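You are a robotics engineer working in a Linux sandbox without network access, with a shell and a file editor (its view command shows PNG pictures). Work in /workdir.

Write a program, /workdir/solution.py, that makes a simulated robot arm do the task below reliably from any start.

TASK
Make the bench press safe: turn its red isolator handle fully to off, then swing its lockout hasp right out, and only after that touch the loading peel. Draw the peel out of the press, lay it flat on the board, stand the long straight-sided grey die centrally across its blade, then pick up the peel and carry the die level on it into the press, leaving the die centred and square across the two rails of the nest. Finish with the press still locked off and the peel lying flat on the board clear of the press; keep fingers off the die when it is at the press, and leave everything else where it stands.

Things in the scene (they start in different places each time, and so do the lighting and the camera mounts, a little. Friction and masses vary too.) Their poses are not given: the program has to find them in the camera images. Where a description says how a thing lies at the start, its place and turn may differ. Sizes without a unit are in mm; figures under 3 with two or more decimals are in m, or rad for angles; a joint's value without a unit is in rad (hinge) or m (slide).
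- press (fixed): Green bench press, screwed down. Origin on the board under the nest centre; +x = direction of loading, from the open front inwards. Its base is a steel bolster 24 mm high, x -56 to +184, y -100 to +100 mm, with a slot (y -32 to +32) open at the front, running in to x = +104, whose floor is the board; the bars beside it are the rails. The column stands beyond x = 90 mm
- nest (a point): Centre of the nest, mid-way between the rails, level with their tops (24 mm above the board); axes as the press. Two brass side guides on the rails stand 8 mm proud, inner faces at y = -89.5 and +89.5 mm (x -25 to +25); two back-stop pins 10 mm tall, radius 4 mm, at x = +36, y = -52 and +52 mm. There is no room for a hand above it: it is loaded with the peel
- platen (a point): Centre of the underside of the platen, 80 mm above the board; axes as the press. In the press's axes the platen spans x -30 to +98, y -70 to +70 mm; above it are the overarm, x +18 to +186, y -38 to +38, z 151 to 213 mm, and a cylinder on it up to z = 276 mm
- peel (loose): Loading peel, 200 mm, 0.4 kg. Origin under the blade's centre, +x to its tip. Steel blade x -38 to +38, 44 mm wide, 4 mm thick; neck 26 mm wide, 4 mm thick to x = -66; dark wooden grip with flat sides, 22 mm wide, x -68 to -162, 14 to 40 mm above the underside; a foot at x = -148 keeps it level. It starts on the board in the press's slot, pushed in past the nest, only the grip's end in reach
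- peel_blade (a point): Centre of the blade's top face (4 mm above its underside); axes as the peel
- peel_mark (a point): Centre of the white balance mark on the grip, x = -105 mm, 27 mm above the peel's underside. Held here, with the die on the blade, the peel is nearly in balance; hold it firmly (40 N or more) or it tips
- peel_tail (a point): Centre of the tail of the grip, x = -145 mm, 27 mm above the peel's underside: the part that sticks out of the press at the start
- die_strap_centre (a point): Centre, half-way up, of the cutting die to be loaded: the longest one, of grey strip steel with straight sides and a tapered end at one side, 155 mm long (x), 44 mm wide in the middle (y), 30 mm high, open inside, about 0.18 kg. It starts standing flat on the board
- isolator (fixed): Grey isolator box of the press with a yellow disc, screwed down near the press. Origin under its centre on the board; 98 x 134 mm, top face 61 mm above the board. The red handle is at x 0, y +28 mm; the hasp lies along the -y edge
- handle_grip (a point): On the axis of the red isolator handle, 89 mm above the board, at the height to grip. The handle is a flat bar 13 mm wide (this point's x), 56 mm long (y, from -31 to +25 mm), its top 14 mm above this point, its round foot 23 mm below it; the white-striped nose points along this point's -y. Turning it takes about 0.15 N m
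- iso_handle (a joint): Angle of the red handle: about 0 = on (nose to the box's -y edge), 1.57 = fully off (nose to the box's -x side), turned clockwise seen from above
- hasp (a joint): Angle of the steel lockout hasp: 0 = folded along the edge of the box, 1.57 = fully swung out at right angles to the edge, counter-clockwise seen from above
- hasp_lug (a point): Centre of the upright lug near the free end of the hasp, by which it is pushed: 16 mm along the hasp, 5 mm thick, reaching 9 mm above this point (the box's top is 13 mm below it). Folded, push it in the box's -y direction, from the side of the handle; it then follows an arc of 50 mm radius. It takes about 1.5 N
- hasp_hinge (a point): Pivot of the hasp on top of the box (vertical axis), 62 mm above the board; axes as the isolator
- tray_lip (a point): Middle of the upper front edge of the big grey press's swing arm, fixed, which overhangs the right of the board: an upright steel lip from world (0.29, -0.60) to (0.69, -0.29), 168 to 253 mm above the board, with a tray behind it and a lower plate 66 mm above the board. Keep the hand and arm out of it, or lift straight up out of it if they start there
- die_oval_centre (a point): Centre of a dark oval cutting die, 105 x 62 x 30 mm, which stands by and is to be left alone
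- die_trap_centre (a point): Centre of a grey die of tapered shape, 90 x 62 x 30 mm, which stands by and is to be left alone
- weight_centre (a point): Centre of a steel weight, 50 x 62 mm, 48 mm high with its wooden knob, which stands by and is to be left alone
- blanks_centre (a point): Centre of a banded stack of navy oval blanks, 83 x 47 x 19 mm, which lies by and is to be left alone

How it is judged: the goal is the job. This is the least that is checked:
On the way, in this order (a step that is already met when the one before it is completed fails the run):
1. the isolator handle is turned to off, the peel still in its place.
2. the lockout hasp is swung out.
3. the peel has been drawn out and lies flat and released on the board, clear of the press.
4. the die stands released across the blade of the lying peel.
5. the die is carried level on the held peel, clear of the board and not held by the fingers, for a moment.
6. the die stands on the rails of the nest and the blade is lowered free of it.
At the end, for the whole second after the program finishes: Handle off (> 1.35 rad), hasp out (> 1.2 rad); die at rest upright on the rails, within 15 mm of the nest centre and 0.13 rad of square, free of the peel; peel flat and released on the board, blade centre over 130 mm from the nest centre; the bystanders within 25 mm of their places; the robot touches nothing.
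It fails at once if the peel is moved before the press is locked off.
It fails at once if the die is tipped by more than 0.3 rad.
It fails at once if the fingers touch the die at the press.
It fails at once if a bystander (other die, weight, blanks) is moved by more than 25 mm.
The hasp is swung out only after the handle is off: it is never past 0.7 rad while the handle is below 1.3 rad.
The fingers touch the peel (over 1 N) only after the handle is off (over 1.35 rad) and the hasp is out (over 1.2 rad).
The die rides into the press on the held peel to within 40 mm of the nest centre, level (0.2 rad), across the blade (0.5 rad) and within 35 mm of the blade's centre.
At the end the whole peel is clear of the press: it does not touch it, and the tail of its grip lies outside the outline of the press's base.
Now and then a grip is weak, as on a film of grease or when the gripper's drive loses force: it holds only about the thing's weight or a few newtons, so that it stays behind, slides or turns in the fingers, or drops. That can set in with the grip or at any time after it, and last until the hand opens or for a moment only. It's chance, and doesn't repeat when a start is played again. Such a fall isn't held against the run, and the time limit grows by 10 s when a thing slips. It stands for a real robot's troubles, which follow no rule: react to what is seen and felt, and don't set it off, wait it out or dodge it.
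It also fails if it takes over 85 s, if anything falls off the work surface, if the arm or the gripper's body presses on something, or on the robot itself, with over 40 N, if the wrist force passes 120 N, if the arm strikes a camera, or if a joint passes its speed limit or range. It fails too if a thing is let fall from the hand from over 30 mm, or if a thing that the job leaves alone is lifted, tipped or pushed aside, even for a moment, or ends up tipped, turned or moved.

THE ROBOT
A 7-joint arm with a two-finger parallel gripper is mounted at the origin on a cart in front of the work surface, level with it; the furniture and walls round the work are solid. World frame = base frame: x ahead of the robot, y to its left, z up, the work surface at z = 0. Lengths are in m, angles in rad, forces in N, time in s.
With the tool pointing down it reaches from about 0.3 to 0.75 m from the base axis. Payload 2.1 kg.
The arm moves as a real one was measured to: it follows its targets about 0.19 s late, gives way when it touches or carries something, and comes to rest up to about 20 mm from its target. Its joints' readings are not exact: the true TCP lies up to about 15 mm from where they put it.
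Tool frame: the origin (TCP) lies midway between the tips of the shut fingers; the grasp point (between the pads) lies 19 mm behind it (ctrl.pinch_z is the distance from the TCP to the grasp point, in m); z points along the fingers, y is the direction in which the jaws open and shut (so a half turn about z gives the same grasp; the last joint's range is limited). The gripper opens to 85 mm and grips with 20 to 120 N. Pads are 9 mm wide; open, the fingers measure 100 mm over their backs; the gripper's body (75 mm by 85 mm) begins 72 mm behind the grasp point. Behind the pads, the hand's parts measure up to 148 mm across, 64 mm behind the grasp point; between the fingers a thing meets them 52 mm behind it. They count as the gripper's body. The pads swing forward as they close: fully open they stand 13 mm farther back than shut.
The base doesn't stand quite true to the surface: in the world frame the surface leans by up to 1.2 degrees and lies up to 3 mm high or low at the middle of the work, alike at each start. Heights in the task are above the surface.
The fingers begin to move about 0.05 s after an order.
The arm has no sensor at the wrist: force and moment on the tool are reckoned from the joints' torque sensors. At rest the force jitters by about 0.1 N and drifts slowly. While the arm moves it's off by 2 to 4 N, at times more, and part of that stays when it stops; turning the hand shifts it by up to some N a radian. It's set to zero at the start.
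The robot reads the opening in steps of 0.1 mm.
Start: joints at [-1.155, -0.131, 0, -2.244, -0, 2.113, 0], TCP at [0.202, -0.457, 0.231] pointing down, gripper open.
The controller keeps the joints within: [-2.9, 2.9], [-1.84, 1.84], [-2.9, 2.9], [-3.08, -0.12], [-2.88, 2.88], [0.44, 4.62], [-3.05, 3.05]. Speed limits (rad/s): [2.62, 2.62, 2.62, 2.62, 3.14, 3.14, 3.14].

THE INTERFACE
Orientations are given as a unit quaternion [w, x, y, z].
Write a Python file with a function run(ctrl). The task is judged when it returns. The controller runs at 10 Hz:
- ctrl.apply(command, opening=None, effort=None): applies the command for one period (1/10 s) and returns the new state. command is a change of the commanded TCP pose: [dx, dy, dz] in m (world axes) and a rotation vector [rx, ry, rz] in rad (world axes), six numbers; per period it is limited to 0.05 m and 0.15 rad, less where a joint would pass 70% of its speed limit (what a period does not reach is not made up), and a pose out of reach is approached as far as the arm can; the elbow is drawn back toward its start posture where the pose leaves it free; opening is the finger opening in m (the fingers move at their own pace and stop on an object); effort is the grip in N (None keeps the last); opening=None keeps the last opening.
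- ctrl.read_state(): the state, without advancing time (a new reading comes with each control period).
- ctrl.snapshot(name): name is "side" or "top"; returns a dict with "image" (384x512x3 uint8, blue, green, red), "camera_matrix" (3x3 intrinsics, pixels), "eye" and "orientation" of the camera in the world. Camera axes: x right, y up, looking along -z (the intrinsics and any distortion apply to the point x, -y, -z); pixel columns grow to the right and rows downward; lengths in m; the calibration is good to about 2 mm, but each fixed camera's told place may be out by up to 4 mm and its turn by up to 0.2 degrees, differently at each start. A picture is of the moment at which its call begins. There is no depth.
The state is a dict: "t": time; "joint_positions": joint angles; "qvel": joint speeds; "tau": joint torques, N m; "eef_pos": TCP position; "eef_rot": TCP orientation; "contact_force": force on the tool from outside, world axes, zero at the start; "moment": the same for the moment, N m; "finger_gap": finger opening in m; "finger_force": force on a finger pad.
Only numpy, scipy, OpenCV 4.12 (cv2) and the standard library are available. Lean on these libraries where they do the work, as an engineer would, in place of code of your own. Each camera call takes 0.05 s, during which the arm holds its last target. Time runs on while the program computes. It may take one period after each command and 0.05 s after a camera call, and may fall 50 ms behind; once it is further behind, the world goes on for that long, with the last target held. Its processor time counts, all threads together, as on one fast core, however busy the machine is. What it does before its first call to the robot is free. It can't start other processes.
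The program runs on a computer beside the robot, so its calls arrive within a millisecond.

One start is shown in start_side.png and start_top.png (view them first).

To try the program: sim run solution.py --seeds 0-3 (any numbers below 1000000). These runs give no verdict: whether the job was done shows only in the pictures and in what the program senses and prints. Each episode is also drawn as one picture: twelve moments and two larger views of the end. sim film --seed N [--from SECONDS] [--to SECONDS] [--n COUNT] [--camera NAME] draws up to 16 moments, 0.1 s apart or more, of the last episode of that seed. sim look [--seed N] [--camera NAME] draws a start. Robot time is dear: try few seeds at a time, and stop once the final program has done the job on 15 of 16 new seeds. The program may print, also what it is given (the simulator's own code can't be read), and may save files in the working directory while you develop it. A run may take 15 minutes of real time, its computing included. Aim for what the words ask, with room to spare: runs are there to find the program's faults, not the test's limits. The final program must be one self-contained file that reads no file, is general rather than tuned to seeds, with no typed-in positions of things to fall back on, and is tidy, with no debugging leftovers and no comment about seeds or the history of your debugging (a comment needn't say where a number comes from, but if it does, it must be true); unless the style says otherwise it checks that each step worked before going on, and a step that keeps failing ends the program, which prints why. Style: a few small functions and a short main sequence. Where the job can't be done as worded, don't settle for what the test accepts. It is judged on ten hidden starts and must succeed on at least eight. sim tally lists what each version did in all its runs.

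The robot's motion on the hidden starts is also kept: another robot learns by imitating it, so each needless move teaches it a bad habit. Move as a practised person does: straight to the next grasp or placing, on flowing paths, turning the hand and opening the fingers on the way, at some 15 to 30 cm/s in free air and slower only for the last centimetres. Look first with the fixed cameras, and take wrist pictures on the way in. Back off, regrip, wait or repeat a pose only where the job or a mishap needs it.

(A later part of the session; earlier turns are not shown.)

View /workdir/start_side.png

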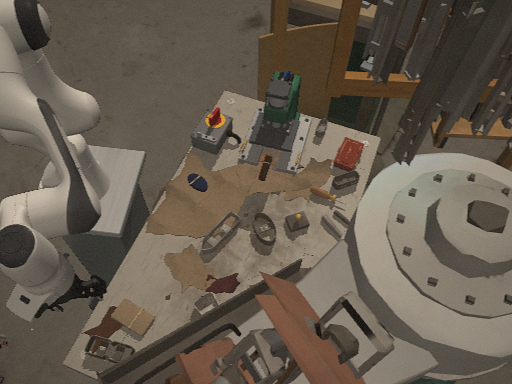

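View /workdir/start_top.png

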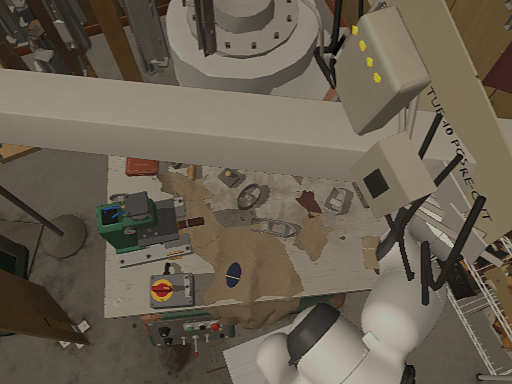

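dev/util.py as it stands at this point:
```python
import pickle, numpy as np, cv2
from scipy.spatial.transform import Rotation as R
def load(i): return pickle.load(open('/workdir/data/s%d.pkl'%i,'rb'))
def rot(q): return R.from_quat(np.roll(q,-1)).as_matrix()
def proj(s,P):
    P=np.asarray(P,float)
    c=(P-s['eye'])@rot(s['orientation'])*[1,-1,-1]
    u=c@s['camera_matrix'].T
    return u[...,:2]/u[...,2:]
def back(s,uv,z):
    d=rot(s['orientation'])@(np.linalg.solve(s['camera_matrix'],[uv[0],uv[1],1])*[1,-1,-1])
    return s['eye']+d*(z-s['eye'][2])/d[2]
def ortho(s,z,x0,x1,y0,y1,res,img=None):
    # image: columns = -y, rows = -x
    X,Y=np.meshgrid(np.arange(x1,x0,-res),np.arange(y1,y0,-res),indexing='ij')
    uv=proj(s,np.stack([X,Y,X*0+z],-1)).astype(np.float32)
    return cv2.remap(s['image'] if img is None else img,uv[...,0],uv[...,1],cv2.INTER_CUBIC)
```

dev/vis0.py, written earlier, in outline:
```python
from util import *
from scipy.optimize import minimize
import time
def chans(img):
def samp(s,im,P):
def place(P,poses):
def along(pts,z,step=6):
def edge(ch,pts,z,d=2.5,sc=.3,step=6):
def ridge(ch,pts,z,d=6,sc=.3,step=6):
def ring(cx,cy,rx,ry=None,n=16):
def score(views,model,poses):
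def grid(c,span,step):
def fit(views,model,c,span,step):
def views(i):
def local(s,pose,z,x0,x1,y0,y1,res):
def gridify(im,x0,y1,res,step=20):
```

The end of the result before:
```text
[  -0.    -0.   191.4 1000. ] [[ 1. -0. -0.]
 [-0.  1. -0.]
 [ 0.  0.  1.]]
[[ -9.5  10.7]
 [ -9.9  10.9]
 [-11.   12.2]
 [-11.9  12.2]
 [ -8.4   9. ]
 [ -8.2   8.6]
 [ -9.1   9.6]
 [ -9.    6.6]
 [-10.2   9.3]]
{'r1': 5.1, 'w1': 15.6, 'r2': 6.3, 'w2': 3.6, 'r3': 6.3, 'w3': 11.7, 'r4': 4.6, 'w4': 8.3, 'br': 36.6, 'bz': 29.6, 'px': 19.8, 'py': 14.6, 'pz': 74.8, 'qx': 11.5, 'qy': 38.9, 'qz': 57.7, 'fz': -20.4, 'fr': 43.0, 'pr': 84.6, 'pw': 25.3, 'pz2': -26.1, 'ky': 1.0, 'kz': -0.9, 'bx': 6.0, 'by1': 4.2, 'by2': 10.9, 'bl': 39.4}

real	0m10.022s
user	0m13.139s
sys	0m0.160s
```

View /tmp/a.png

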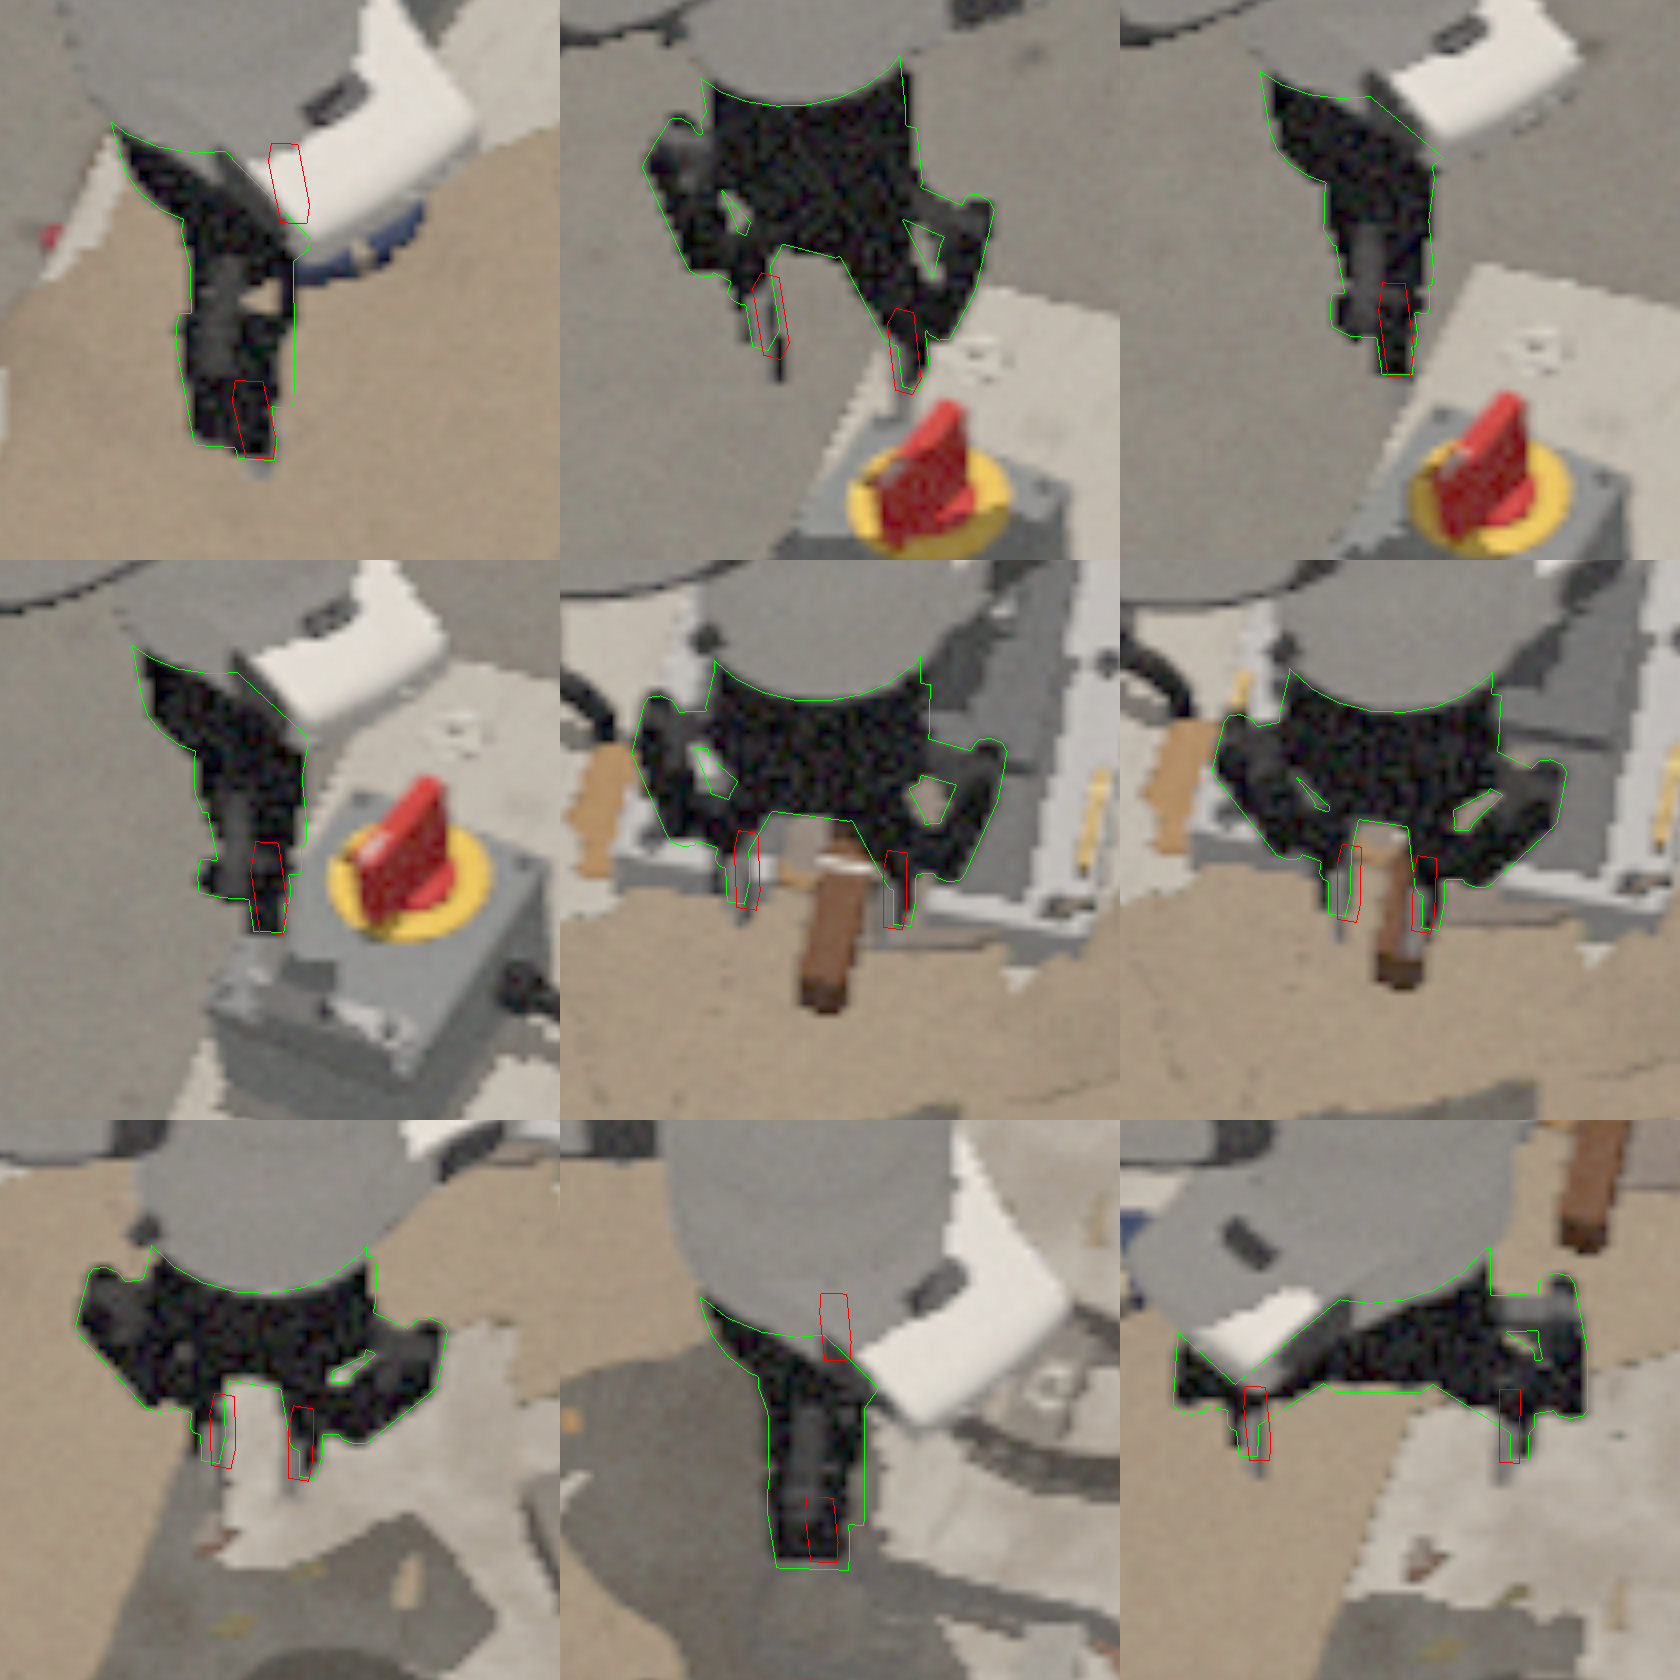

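```bash
cd /workdir; cat > solution.py <<'E'
"""Lock off the bench press, then load the long die into its nest with the peel.

A pose is (x, y, z, yaw) in the board frame: the world frame, levelled with the board.
Things and the hand are both located in the side camera, so that its errors cancel; the
hand's height is found by touch. The hand's jaws open at right angles to its yaw.
"""
from collections import Counter, deque, namedtuple
from types import SimpleNamespace

import cv2
import numpy as np
from scipy.spatial import cKDTree
from scipy.spatial.transform import Rotation

MM = 1e-3
QUARTER = np.pi / 2
PERIOD = 0.1
FAST, CARRY, NEAR, CREEP, TURN = 0.28, 0.18, 0.10, 0.03, 1.3    # m/s; TURN in rad/s
TRIES = 4

# The lean of the board in the world frame, measured by stereo on its markings.
LEAN, BOARD_RISE = Rotation.from_rotvec([0.003, 0.016, 0]), np.array([0, 0, 0.0085])
WORK_AREA = (0.25, 0.80), (-0.42, 0.42)
LIP_POINT, LIP_NORMAL = np.array([0.69, -0.29]), np.array([-0.612, 0.790])


class Failure(Exception):
    """The job cannot go on."""


# ---------------------------------------------------------------- geometry

def mm(x=0, y=0, z=0, yaw=0):
    """A pose whose lengths are given in millimetres."""
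    return np.array([x * MM, y * MM, z * MM, yaw])


def place(points, poses):
    """Points (n, 3) of a thing, as they lie when it is at a pose or at each of many."""
    x, y, z, yaw = np.moveaxis(np.asarray(poses)[..., None], -2, 0)
    cos, sin = np.cos(yaw), np.sin(yaw)
    px, py, pz = np.transpose(points)
    return np.stack([x + cos * px - sin * py, y + sin * px + cos * py, z + pz], -1)


def compose(frame, pose):
    return np.append(place([pose[:3]], frame)[0], frame[3] + pose[3])


def inverse(pose):
    return compose(mm(yaw=-pose[3]), -pose * [1, 1, 1, 0])


def relative(frame, pose):
    return compose(inverse(frame), pose)


def at_height(pose, z):
    return np.array([pose[0], pose[1], z, pose[3]])


def wrap(angle, period=2 * np.pi):
    return (angle + period / 2) % period - period / 2


def grid(*axes):
    return np.stack(np.meshgrid(*axes, indexing="ij"), -1).reshape(-1, len(axes))


def ellipse(rx, ry, centre=(0, 0), sides=16):
    angles = np.linspace(0, 2 * np.pi, sides + 1)
    return np.c_[rx * np.cos(angles), ry * np.sin(angles)] + centre


def rectangle(x0, x1, half_width):
    return [(x0, -half_width), (x1, -half_width), (x1, half_width), (x0, half_width),
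            (x0, -half_width)]


def prism(outline, bottom, top):
    return np.array([(x, y, z) for x, y in outline for z in (bottom, top)]) * MM


def trace(line, z=0, step=6):
    """Evenly spaced points along a polyline given in mm, and its right-hand normals."""
    points, normals = [], []
    for a, b in zip(np.array(line, float), np.array(line[1:], float)):
        length = np.linalg.norm(b - a)
        count = max(1, round(length / step))
        points += [(*(a + (b - a) * (i + 0.5) / count), z) for i in range(count)]
        normals += [((b - a)[1] / length, (a - b)[0] / length, 0)] * count
    return np.array(points) * MM, np.array(normals)


# ---------------------------------------------------------------- what things look like

# A colour channel is expected to be higher at each `inside` point than at its two `flanks`.
Probes = namedtuple("Probes", "channel scale inside flanks")


def stripe(channel, scale, line, z, reach):
    points, normals = trace(line, z)
    return Probes(channel, scale, points, [points + side * reach * MM * normals for side in (-1, 1)])


def patches(channel, scale, outlines, z, reach=2.5):
    points, normals = map(np.vstack, zip(*[trace(outline, z) for outline in outlines]))
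    return Probes(channel, scale, points - reach * MM * normals, [points + reach * MM * normals])


def spots(channel, scale, centres, radius, z):
    return patches(channel, scale, [ellipse(radius, radius, centre, 8) for centre in centres], z)


DIE_OUTLINE = [(-71, -21), (44, -21), (60, -14), (76, 0), (60, 14), (44, 21), (-71, 21),
               (-76.5, 15), (-76.5, -15), (-71, -21)]
DIE_WALLS = [prism(ellipse(1.2, 1.2, a, 4), 0, 29).tolist() + prism(ellipse(1.2, 1.2, b, 4), 0, 29).tolist()
             for a, b in zip(DIE_OUTLINE, DIE_OUTLINE[1:])]
PEEL_GRIP = [prism(rectangle(-162, -68, 11), 14, 40)]
BOLSTER_FRONT = [(0, 100), (-56, 100), (-56, 32), (104, 32), (104, -32), (-56, -32), (-56, -100),
                 (0, -100)]

PRESS = [spots("dark", 1.0, grid([-45, 85, 170], [-85, 85]), 5.5, 25),
         stripe("yellow", 0.7, [(-25, 92), (25, 92)], 31, 6),
         stripe("yellow", 0.7, [(-25, -92), (25, -92)], 31, 6)]
# The isolator's origin is taken on the axis of its handle.
ISOLATOR = [patches("yellow", 1.5, [ellipse(34, 34)], 62),
            spots("dark", 0.4, [(-40, 30), (40, 30), (-40, -86)], 4, 61),
            spots("dark", 0.6, [(33, -76), (5.5, -78)], 4, 65)]
HANDLE = [stripe("red", 0.8, [(0, -28), (0, 24)], 100, 11)]
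HASP = [spots("dark", 0.6, [(-27.5, 0)], 4, 65), stripe("light", 0.3, [(-20, 0), (-8, 0)], 65, 12),
        stripe("light", 0.3, [(-44, 0), (-34, 0)], 65, 12)]
PEEL = [stripe("red", 0.3, [(-158, 0), (-110, 0)], 36, 18), stripe("red", 0.3, [(-100, 0), (-76, 0)], 36, 18),
        patches("dark", 0.5, [rectangle(-162, -108, 11)], 36),
        stripe("light", 0.5, [(-105, -9), (-105, 9), (-105, -9)], 40, 6)]
DIE = [stripe("dark", 0.3, DIE_OUTLINE, 15, 8),
       stripe("blue", 0.15, [(-29, -15), (-29, 15)], 20, 19),
       stripe("blue", 0.15, [(29, -15), (29, 15)], 20, 19)]
BYSTANDERS = [([stripe("dark", 0.5, ellipse(51, 30), 15, 8)], ellipse(53, 31)),
              ([patches("blue", 0.6, [ellipse(41, 23)], 15)], ellipse(42, 24)),
              ([patches("dark", 0.4, [rectangle(-25, 25, 31)], 15), spots("yellow", 0.4, [(0, 0)], 7, 44)],
               rectangle(-25, 25, 31))]

HINGE = mm(33, -76)


def hand_solids(gap):
    """Convex pieces of the black hand, and of the wrist that hides some of it (tool frame)."""
    def link(a, b, radius, half_width):
        return prism(np.vstack([ellipse(radius, radius, end, 8) for end in (a, b)]),
                     -half_width, half_width)[:, [2, 0, 1]]

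    inner, outer = np.array([13.2, -113.1]), np.array([30.6, -119.1])
    spread = gap / MM / 2 - 5.7
    knuckle = inner + [spread, np.sqrt(57.5 ** 2 - spread ** 2)]
    heel = knuckle + [18, -6.5]
    span = np.linalg.norm(heel - outer)
    swing = np.arctan2(*(heel - outer)[::-1]) - np.arccos((31.7 ** 2 + span ** 2 - 47.6 ** 2) / (63.4 * span))
    elbow = outer + 31.7 * np.array([np.cos(swing), np.sin(swing)])
    finger = [link(inner, knuckle, 5, 15.5), link(outer, elbow, 6.3, 4), link(elbow, heel, 6.3, 11.7),
              link(heel, knuckle, 4.6, 8.3), link(knuckle, knuckle + [0, 37], 3.4, 6)]
    body = [prism(ellipse(36.6, 36.6), -182, -144),
            np.vstack([prism(rectangle(-20, 20, 14.6), -144, -99), prism(rectangle(-11.5, 11.5, 39), -144, -116)])]
    wrist = [prism(ellipse(43, 43, sides=24), -235, -194.4),
             place(prism(rectangle(0, 85, 25), -225, -200), mm(yaw=QUARTER / 2))]
    return body + finger + [piece * [1, -1, 1] for piece in finger], wrist


# ---------------------------------------------------------------- vision

class View:
    """One camera picture, as colour channels that depend little on the lighting."""

    def __init__(self, shot):
        self.eye = LEAN.inv().apply(shot["eye"]) - BOARD_RISE
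        axes = (LEAN.inv() * Rotation.from_quat(np.roll(shot["orientation"], -1))).as_matrix()
        self.matrix = shot["camera_matrix"] @ (axes * [1, -1, -1]).T
        blue, green, red = cv2.split(np.log(shot["image"].astype(np.float32) + 10))
        light = (blue + green + red) / 3
        self.channels = {"light": light, "dark": -light, "red": red - green, "blue": blue - red,
                         "yellow": np.minimum(red, green) - blue}

    def pixels(self, points):
        rays = (points - self.eye) @ self.matrix.T
        return (rays[..., :2] / rays[..., 2:]).astype(np.float32)

    def on_level(self, pixels, z):
        rays = np.c_[pixels, np.ones(len(pixels))] @ np.linalg.inv(self.matrix).T
        return self.eye + rays * (z - self.eye[2]) / rays[:, 2:]

    def sample(self, channel, points):
        return cv2.remap(self.channels[channel], self.pixels(points), None, cv2.INTER_LINEAR,
                         borderMode=cv2.BORDER_REPLICATE)

    def silhouette(self, solids, covers, pose, level, scale, zoom=4):
        """Probes along the outline of dark solids, for a thing at `pose`, laid `level` above it."""
        corners = self.pixels(np.vstack(solids))
        origin = np.floor(corners.min(0)) - 4
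        mask = np.zeros(((np.ptp(corners, axis=0) + 10) * zoom).astype(int)[::-1], np.uint8)
        for group, value in (solids, 255), (covers, 0):
            for solid in group:
                hull = cv2.convexHull(np.int32((self.pixels(solid) - origin) * zoom * 16))
                cv2.fillConvexPoly(mask, hull, value, shift=4)
        rim = np.vstack(cv2.findContours(mask, cv2.RETR_LIST, cv2.CHAIN_APPROX_NONE)[0])[::zoom, 0]
        blurred = cv2.GaussianBlur(np.float32(mask), (0, 0), zoom / 2)
        inward = np.stack(np.gradient(blurred)[::-1], -1)[rim[:, 1], rim[:, 0]]
        inward /= np.linalg.norm(inward, axis=1, keepdims=True) + 1e-6
        inside, outside = (place(self.on_level(rim / zoom + origin + side * inward, pose[2] + level), inverse(pose))
                           for side in (0.7, -0.9))
        return Probes("dark", scale, inside, [outside])


def match(seen, poses):
    """How well a thing fits at each pose, from 0 to 1. `seen` pairs views with their probes."""
    scores = []
    for view, (channel, scale, inside, flanks) in seen:
        around = np.max([view.sample(channel, place(flank, poses)) for flank in flanks], axis=0)
        scores.append(np.tanh(np.maximum(view.sample(channel, place(inside, poses)) - around, 0) / scale))
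    return np.hstack(scores).mean(1)


def pairs(views, model):
    return [(view, probes) for view in views for probes in model]


def refine(seen, pose, step=mm(2, 2, 0, 0.03), reach=2, levels=4):
    """The best fit near `pose`, on ever finer grids. Returns its score and pose."""
    for _ in range(levels):
        poses = pose + grid(*[np.arange(-reach, reach + 1) * size if size else [0] for size in step])
        scores = match(seen, poses)
        pose, step, reach = poses[scores.argmax()], step / 2, 1
    return scores.max(), pose


def scan(views, model, area=WORK_AREA, z=0, turn=2 * np.pi, cell=0.004):
    """Search an area for a thing at every yaw up to `turn`. Returns the best score and pose."""
    half = int(max(np.linalg.norm(probes.inside[:, :2], axis=1).max() for probes in model) / cell) + 6
    xs, ys = (np.arange(low - half * cell, high + half * cell, cell) for low, high in area)
    maps = []
    for probes in model:
        points = grid(xs, ys, [z + probes.inside[0, 2]]).reshape(len(xs), len(ys), 3)
        plans = [view.sample(probes.channel, points) for view in views]
        maps.append(sum(np.tanh(cv2.morphologyEx(plan, cv2.MORPH_TOPHAT, np.ones((13, 13))) / probes.scale)
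                        for plan in plans))
    found = []
    for yaw in np.arange(0, turn, 0.1):
        response = 0
        for plan, (_, _, inside, flanks) in zip(maps, model):
            kernel = np.zeros((2 * half + 1,) * 2, np.float32)
            for points, weight in [(inside, 1)] + [(flank, -1 / len(flanks)) for flank in flanks]:
                cells = np.rint(place(points, mm(yaw=yaw))[:, :2] / cell).astype(int) + half
                np.add.at(kernel, tuple(cells.T), weight)
            response = response + cv2.matchTemplate(plan, kernel, cv2.TM_CCORR)
        _, peak, _, (j, i) = cv2.minMaxLoc(response)
        found.append((peak, xs[i + half], ys[j + half], z, yaw))
    fits = [refine(pairs(views, model), np.array(hit[1:]), levels=2) for hit in sorted(found)[-8:]]
    return max(fits, key=lambda fit: fit[0])


def sharpen(views, model, solids, pose, level):
    """Refine a pose on a dark thing's exact outline and its model's other colours."""
    placed = [place(solid, pose) for solid in solids]
    outlines = [(view, view.silhouette(placed, [], pose, level, 0.6)) for view in views]
    colours = pairs(views, [probes for probes in model if probes.channel != "dark"])
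    return refine(outlines + colours, pose, mm(1.5, 1.5, 0, 0.015))[1]


def joint_angle(views, model, pivot, sense):
    angles = np.arange(-0.15, 1.75, 0.02)
    return angles[match(pairs(views, model), pivot + np.outer(angles, mm(yaw=sense))).argmax()]
E
cat > dev/t1.py <<'E'
import sys,time,pickle;sys.path.insert(0,'/workdir')
from solution import *
import util
np.set_printoptions(suppress=True,linewidth=220,precision=3)
cv2.setNumThreads(1)
ims=[];DD=[]
for i in range(20):
    d=util.load(i);V=[View(d[c][0]) for c in('side','top')];o=[];T=[time.process_time()]
    for m,turn in[(PRESS,6.28),(ISOLATOR,6.28),(PEEL,6.28),(DIE,6.28)]+[(b[0],3.14) for b in BYSTANDERS]:
        s,p=scan(V,m,turn=turn);o.append((s,p));T.append(time.process_time())
        if m is PRESS:
            a,b=[refine(pairs([v],m),p,reach=3)[1] for v in V];V[1].eye+=(a-b)[:3];o[-1]=(s,a)
    iso=refine(pairs(V,ISOLATOR),o[1][1])[1]
    dd=[sharpen([v],DIE,DIE_WALLS,o[3][1],.015) for v in V];pe=[relative(o[0][1],sharpen([v],PEEL,PEEL_GRIP,o[2][1],.03)) for v in V]
    DD.append(dd[1]-dd[0])
    print(i,np.array([s for s,p in o]).round(2),'%.2f %.2f'%(joint_angle(V,HANDLE,iso,-1),joint_angle(V,HASP,compose(iso,HINGE),1)),'peel',pe[0],pe[1]-pe[0],'die',dd[1]-dd[0],dd[0]-o[3][1])
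    im=cv2.resize(d['side'][0]['image'],None,fx=2,fy=2)
    for (s,p),m in zip(o,[PRESS,ISOLATOR,PEEL,DIE]+[b[0] for b in BYSTANDERS]):
        for pr in m:
            for u in V[0].pixels(place(pr.inside,p)): im[int(u[1]*2+1),int(u[0]*2+1)]=(0,255,0)
    ims.append(im[180:620,320:720])
print(np.diff(T),np.median(DD,0))
cv2.imwrite('/tmp/a.png',np.vstack([np.hstack(ims[j:j+5]) for j in range(0,20,5)]))
E
cd dev; python3 t1.py
```

View /tmp/a.png

```text
0 [0.36 0.58 0.67 0.42 0.63 0.68 0.49] 0.23 0.11 peel [0.052 0.003 0.    0.019] [ 0.    -0.002  0.    -0.017] die [-0.003  0.004  0.    -0.007] [ 0.004 -0.004  0.     0.002]
1 [0.32 0.56 0.7  0.38 0.72 0.72 0.41] 0.17 0.11 peel [ 0.05  -0.004  0.    -0.016] [-0.001  0.     0.     0.   ] die [-0.003  0.004  0.    -0.034] [-0.001  0.     0.     0.009]
2 [0.46 0.55 0.71 0.46 0.51 0.76 0.41] -0.11 0.11 peel [ 0.05   0.003  0.    -0.026] [-0.001 -0.003  0.    -0.017] die [-0.004  0.002  0.    -0.017] [ 0.004 -0.003  0.     0.002]
3 [0.53 0.66 0.65 0.61 0.61 0.79 0.41] -0.05 0.05 peel [ 0.042 -0.     0.    -0.027] [0.001 0.    0.    0.004] die [-0.001  0.004  0.    -0.006] [-0.    -0.     0.    -0.017]
4 [0.49 0.55 0.56 0.38 0.51 0.59 0.37] -0.07 0.07 peel [ 0.049 -0.001  0.    -0.021] [ 0.001 -0.001  0.    -0.017] die [-0.004  0.004  0.    -0.041] [0.002 0.    0.    0.   ]
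5 [0.53 0.59 0.69 0.38 0.45 0.54 0.47] -0.15 0.15 peel [0.042 0.002 0.    0.022] [ 0.002 -0.002  0.    -0.017] die [-0.002  0.009  0.     0.   ] [ 0.001 -0.004  0.    -0.043]
6 [0.43 0.64 0.57 0.55 0.75 0.63 0.42] -0.07 0.07 peel [ 0.054  0.001  0.    -0.017] [ 0.001 -0.001  0.     0.004] die [0.001 0.006 0.    0.013] [-0.002 -0.002  0.    -0.007]
7 [0.45 0.62 0.58 0.45 0.82 0.68 0.42] -0.15 0.15 peel [0.045 0.003 0.    0.026] [0.    0.003 0.    0.017] die [0.    0.007 0.    0.043] [ 0.    -0.003  0.    -0.022]
8 [0.48 0.62 0.59 0.63 0.74 0.6  0.46] 0.17 0.03 peel [0.053 0.002 0.    0.019] [ 0.001 -0.003  0.    -0.026] die [-0.003  0.004  0.     0.002] [ 0.001 -0.003  0.     0.009]
9 [0.33 0.59 0.63 0.68 0.59 0.63 0.52] -0.11 0.17 peel [ 0.052 -0.     0.     0.046] [-0.     0.     0.     0.007] die [-0.006  0.003  0.     0.008] [ 0.004  0.     0.    -0.013]
10 [0.36 0.52 0.6  0.37 0.54 0.55 0.36] -0.15 0.07 peel [ 0.048 -0.004  0.     0.023] [0.    0.002 0.    0.013] die [-0.002  0.008  0.    -0.007] [ 0.004 -0.004  0.     0.007]
11 [0.3  0.51 0.56 0.39 0.37 0.62 0.42] -0.05 0.09 peel [ 0.042  0.003  0.    -0.03 ] [0.001 0.001 0.    0.004] die [-0.003  0.007  0.     0.011] [ 0.002 -0.004  0.    -0.002]
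12 [0.47 0.58 0.65 0.64 0.55 0.7  0.4 ] -0.15 0.03 peel [ 0.046 -0.002  0.    -0.025] [ 0.    -0.001  0.    -0.015] die [-0.004  0.005  0.    -0.022] [ 0.001 -0.002  0.     0.019]
13 [0.39 0.58 0.61 0.46 0.58 0.62 0.4 ] -0.15 0.09 peel [ 0.041 -0.004  0.    -0.046] [ 0.    -0.     0.     0.009] die [0.001 0.007 0.    0.03 ] [-0.001 -0.003  0.     0.013]
14 [0.42 0.64 0.68 0.58 0.74 0.7  0.47] -0.09 0.03 peel [ 0.043  0.     0.    -0.009] [0.001 0.001 0.    0.004] die [-0.002  0.003  0.    -0.006] [-0.    -0.002  0.     0.017]
15 [0.53 0.6  0.58 0.64 0.63 0.57 0.46] -0.15 0.07 peel [ 0.049 -0.004  0.    -0.019] [-0.     0.001  0.     0.013] die [-0.001  0.006  0.     0.013] [ 0.002 -0.004  0.     0.013]
16 [0.5  0.65 0.65 0.47 0.57 0.74 0.48] -0.09 0.03 peel [ 0.05  -0.001  0.     0.049] [-0.001 -0.002  0.    -0.008] die [-0.001  0.004  0.    -0.037] [ 0.003 -0.     0.     0.028]
17 [0.35 0.62 0.67 0.73 0.69 0.64 0.44] -0.15 0.11 peel [ 0.044 -0.002  0.    -0.   ] [0.    0.001 0.    0.013] die [-0.002  0.004  0.    -0.024] [ 0.002 -0.002  0.     0.032]
18 [0.53 0.61 0.64 0.45 0.64 0.68 0.51] -0.01 0.05 peel [0.054 0.    0.    0.002] [0.002 0.    0.    0.002] die [-0.003  0.007  0.    -0.011] [ 0.004 -0.004  0.     0.028]
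19 [0.48 0.54 0.66 0.64 0.74 0.54 0.44] -0.07 0.11 peel [ 0.046  0.001  0.    -0.004] [-0.    -0.     0.    -0.004] die [-0.004  0.006  0.    -0.011] [ 0.002 -0.004  0.     0.002]
[0.235 0.141 0.194 0.149 0.027 0.022 0.039] [-0.002  0.005  0.    -0.007]
```

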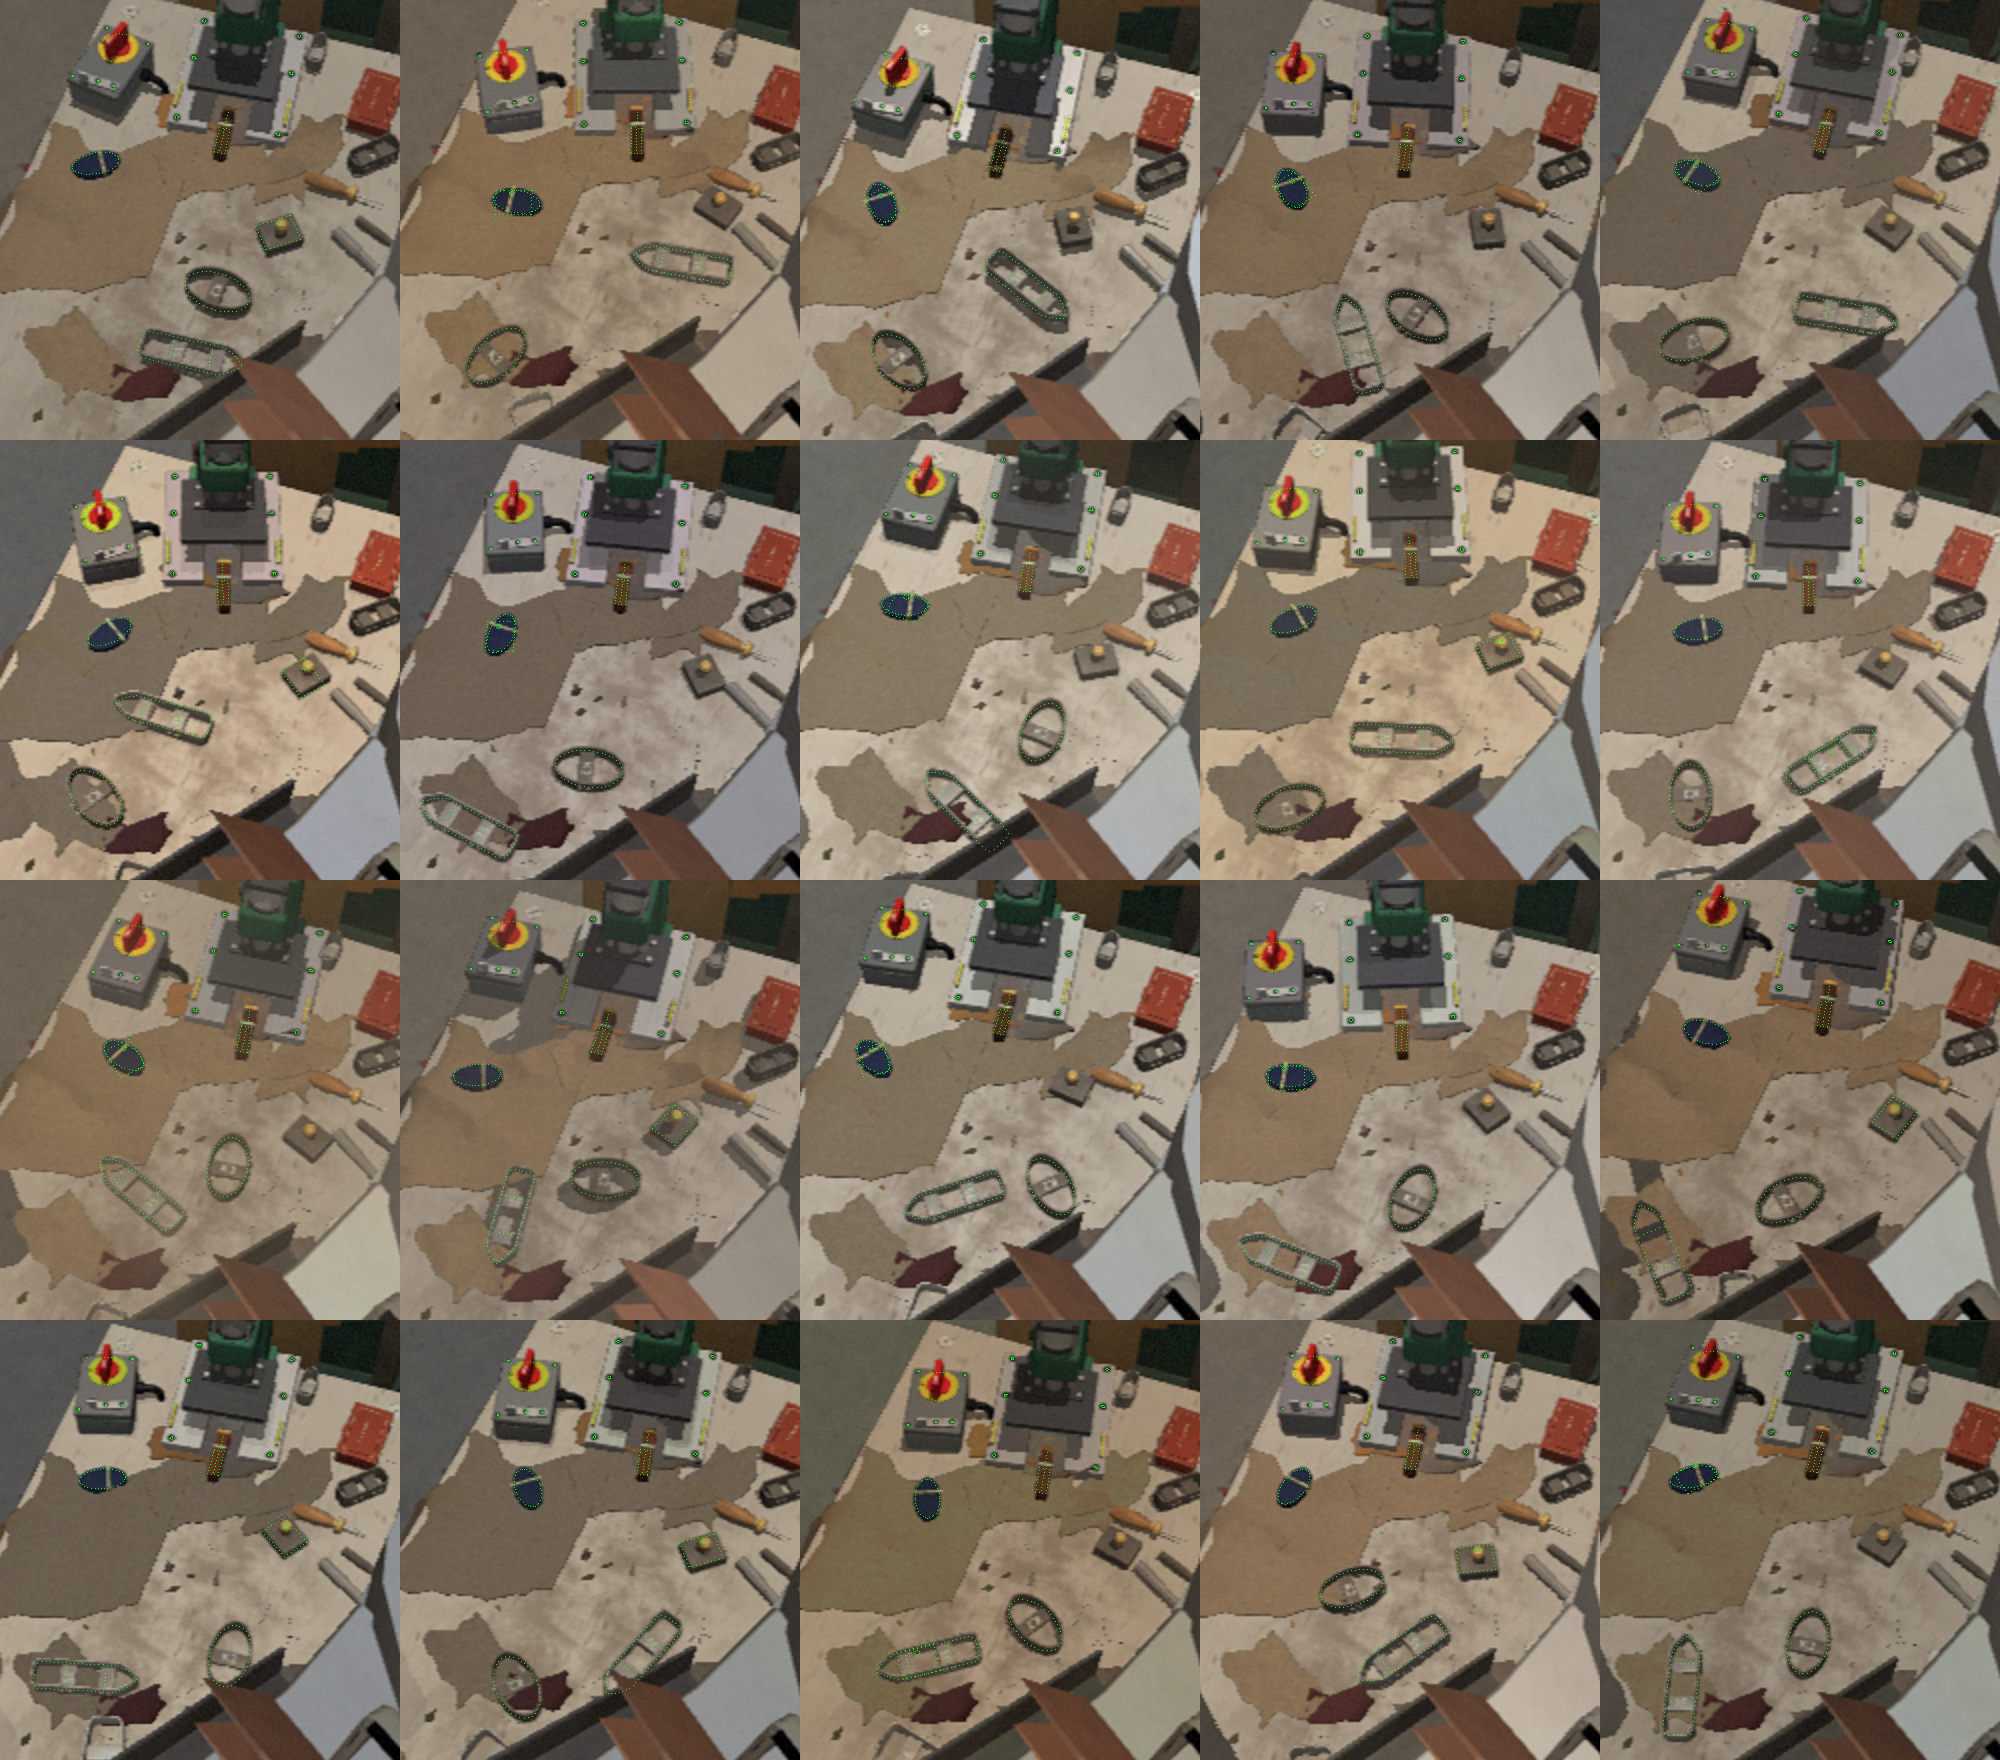

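```bash
cd /workdir/dev; cat > v6.py <<'E'
from vis0 import *
np.set_printoptions(suppress=True,linewidth=200,precision=1)
VV=[views(i) for i in range(20)]
O=[]
for c in(0,1):
    ims=[np.log(local(V[c],[0,0,0],0,250,800,-450,480,1).clip(0)+10) for V in VV]
    ims=[i-np.median(i[400:600,100:300],(0,1)) for i in ims]
    hp=lambda i:np.float32(np.clip(cv2.GaussianBlur(i.mean(2),(0,0),1.5)-cv2.GaussianBlur(i.mean(2),(0,0),6),-.1,.1))
    W=[np.eye(2,3,dtype=np.float32) for i in ims]
    for it in range(3):
        ref=np.median([cv2.warpAffine(i,w,i.shape[1::-1],flags=cv2.WARP_INVERSE_MAP+1) for i,w in zip(ims,W)],0)
        if it==2: break
        m=np.zeros(ref.shape[:2],np.uint8);m[350:800,30:330]=1
        W=[cv2.findTransformECC(hp(ref),hp(i),w,cv2.MOTION_TRANSLATION,(3,30,1e-4),m,5)[1] for i,w in zip(ims,W)]
        mean=np.mean(W,0)[:,2]
        for w in W: w[:,2]-=mean
    O.append(ref)
pickle.dump(O,open('/tmp/O.pkl','wb'))
E=[np.mean([V[c]['eye'] for V in VV],0) for c in(0,1)]
vis=[np.uint8(np.clip(np.exp(o)*130,0,255)) for o in O]
A=[];
for r in range(40,900,40):
  for c in range(40,520,40):
    a,b=[np.float32(o-cv2.GaussianBlur(o,(0,0),8)) for o in(O[0][r-38:r+38,c-38:c+38],O[1][r-38:r+38,c-38:c+38])]
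    q=cv2.matchTemplate(a,b[14:-14,14:-14],cv2.TM_CCOEFF_NORMED);_,m,_,(u,w)=cv2.minMaxLoc(q)
    if m>.85 and 3<u<25 and 3<w<25:
        Hs=np.array([[q[w,u-2]+q[w,u+2]-2*m,(q[w+2,u+2]+q[w-2,u-2]-q[w+2,u-2]-q[w-2,u+2])/4],[0,q[w-2,u]+q[w+2,u]-2*m]]);Hs[1,0]=Hs[0,1]
        if np.linalg.eigvalsh(-Hs)[0]<.03: continue
        dd=-np.linalg.solve(Hs/4,[(q[w,u+1]-q[w,u-1])/2,(q[w+1,u]-q[w-1,u])/2])
        d=np.array([u+dd[0]-14,-(w+dd[1]-14)]);p=np.array([250+c,480-r])/1000
        g=(p-E[0][:2])/E[0][2]-(p-E[1][:2])/E[1][2];h=d@g/(g@g);A.append([*p,h]);print(p*1000,round(h,1),round((d[0]*g[1]-d[1]*g[0])/np.linalg.norm(g),1))
        cv2.putText(vis[0],'%.0f'%h,(c,r),0,.5,(0,255,0))
cv2.imwrite('/tmp/a.png',np.hstack(vis))
E
python3 v6.py
```

View /tmp/a.png

```text
[410. 440.] 4.4 -2.4
[330. 160.] 8.9 -1.2
[450. 160.] 2.1 -0.8
[330. 120.] 6.5 -1.6
[370. 120.] 8.5 -1.2
[410. 120.] 8.4 1.4
[690. 120.] 9.2 7.4
[290.  80.] 2.3 0.1
[330.  80.] 6.2 -0.9
[490.  80.] 7.7 -1.2
[570.  80.] 4.1 -0.8
[290.  40.] 1.4 -1.4
[490.  40.] 3.3 -0.8
[530.  40.] 1.0 -1.7
[570.  40.] 0.2 -0.4
[610.  40.] 0.1 -0.4
[450.   0.] 4.3 -0.9
[530.   0.] 0.9 -1.0
[570.   0.] -1.9 -0.7
[610.   0.] -2.5 -0.7
[290. -40.] 5.8 -0.9
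[530. -40.] -0.9 -1.0
[570. -40.] -1.8 -1.1
[610. -40.] -3.0 -1.1
[650. -40.] -3.7 -0.3
[330. -80.] 4.6 -0.8
[490. -80.] 1.9 -1.8
[530. -80.] -1.8 -1.3
[570. -80.] -2.1 -1.0
[610. -80.] -2.8 -0.8
[650. -80.] -3.8 -0.4
[ 370. -120.] 1.0 -2.7
[ 410. -120.] -0.7 -1.3
[ 530. -120.] -2.5 -0.5
[ 570. -120.] -3.2 -0.3
[ 290. -160.] 4.2 -0.2
[ 410. -160.] -0.6 -0.4
[ 530. -160.] -3.3 -0.5
[ 570. -160.] -3.9 -0.7
[ 290. -200.] 3.1 0.3
[ 330. -200.] 2.9 0.3
[ 370. -200.] 3.9 0.9
[ 410. -200.] 2.0 -0.2
[ 450. -200.] -1.8 -0.4
[ 530. -200.] -3.5 -0.7
[ 570. -200.] -3.7 -0.4
[ 290. -240.] 0.9 -0.7
[ 330. -240.] 1.3 -0.6
[ 410. -240.] 2.7 -0.3
[ 450. -240.] 4.3 -1.0
[ 490. -240.] 0.6 -0.7
[ 530. -240.] 3.1 -0.4
[ 330. -280.] 0.3 -0.8
[ 370. -280.] 1.1 -1.2
[ 410. -280.] 1.1 -1.2
[ 450. -280.] 3.4 -1.1
[ 490. -280.] 0.6 0.1
[ 330. -320.] -1.7 -1.2
[ 450. -320.] 1.3 -3.4
[ 330. -360.] -1.8 -1.0
[ 370. -360.] -2.3 -0.9
```

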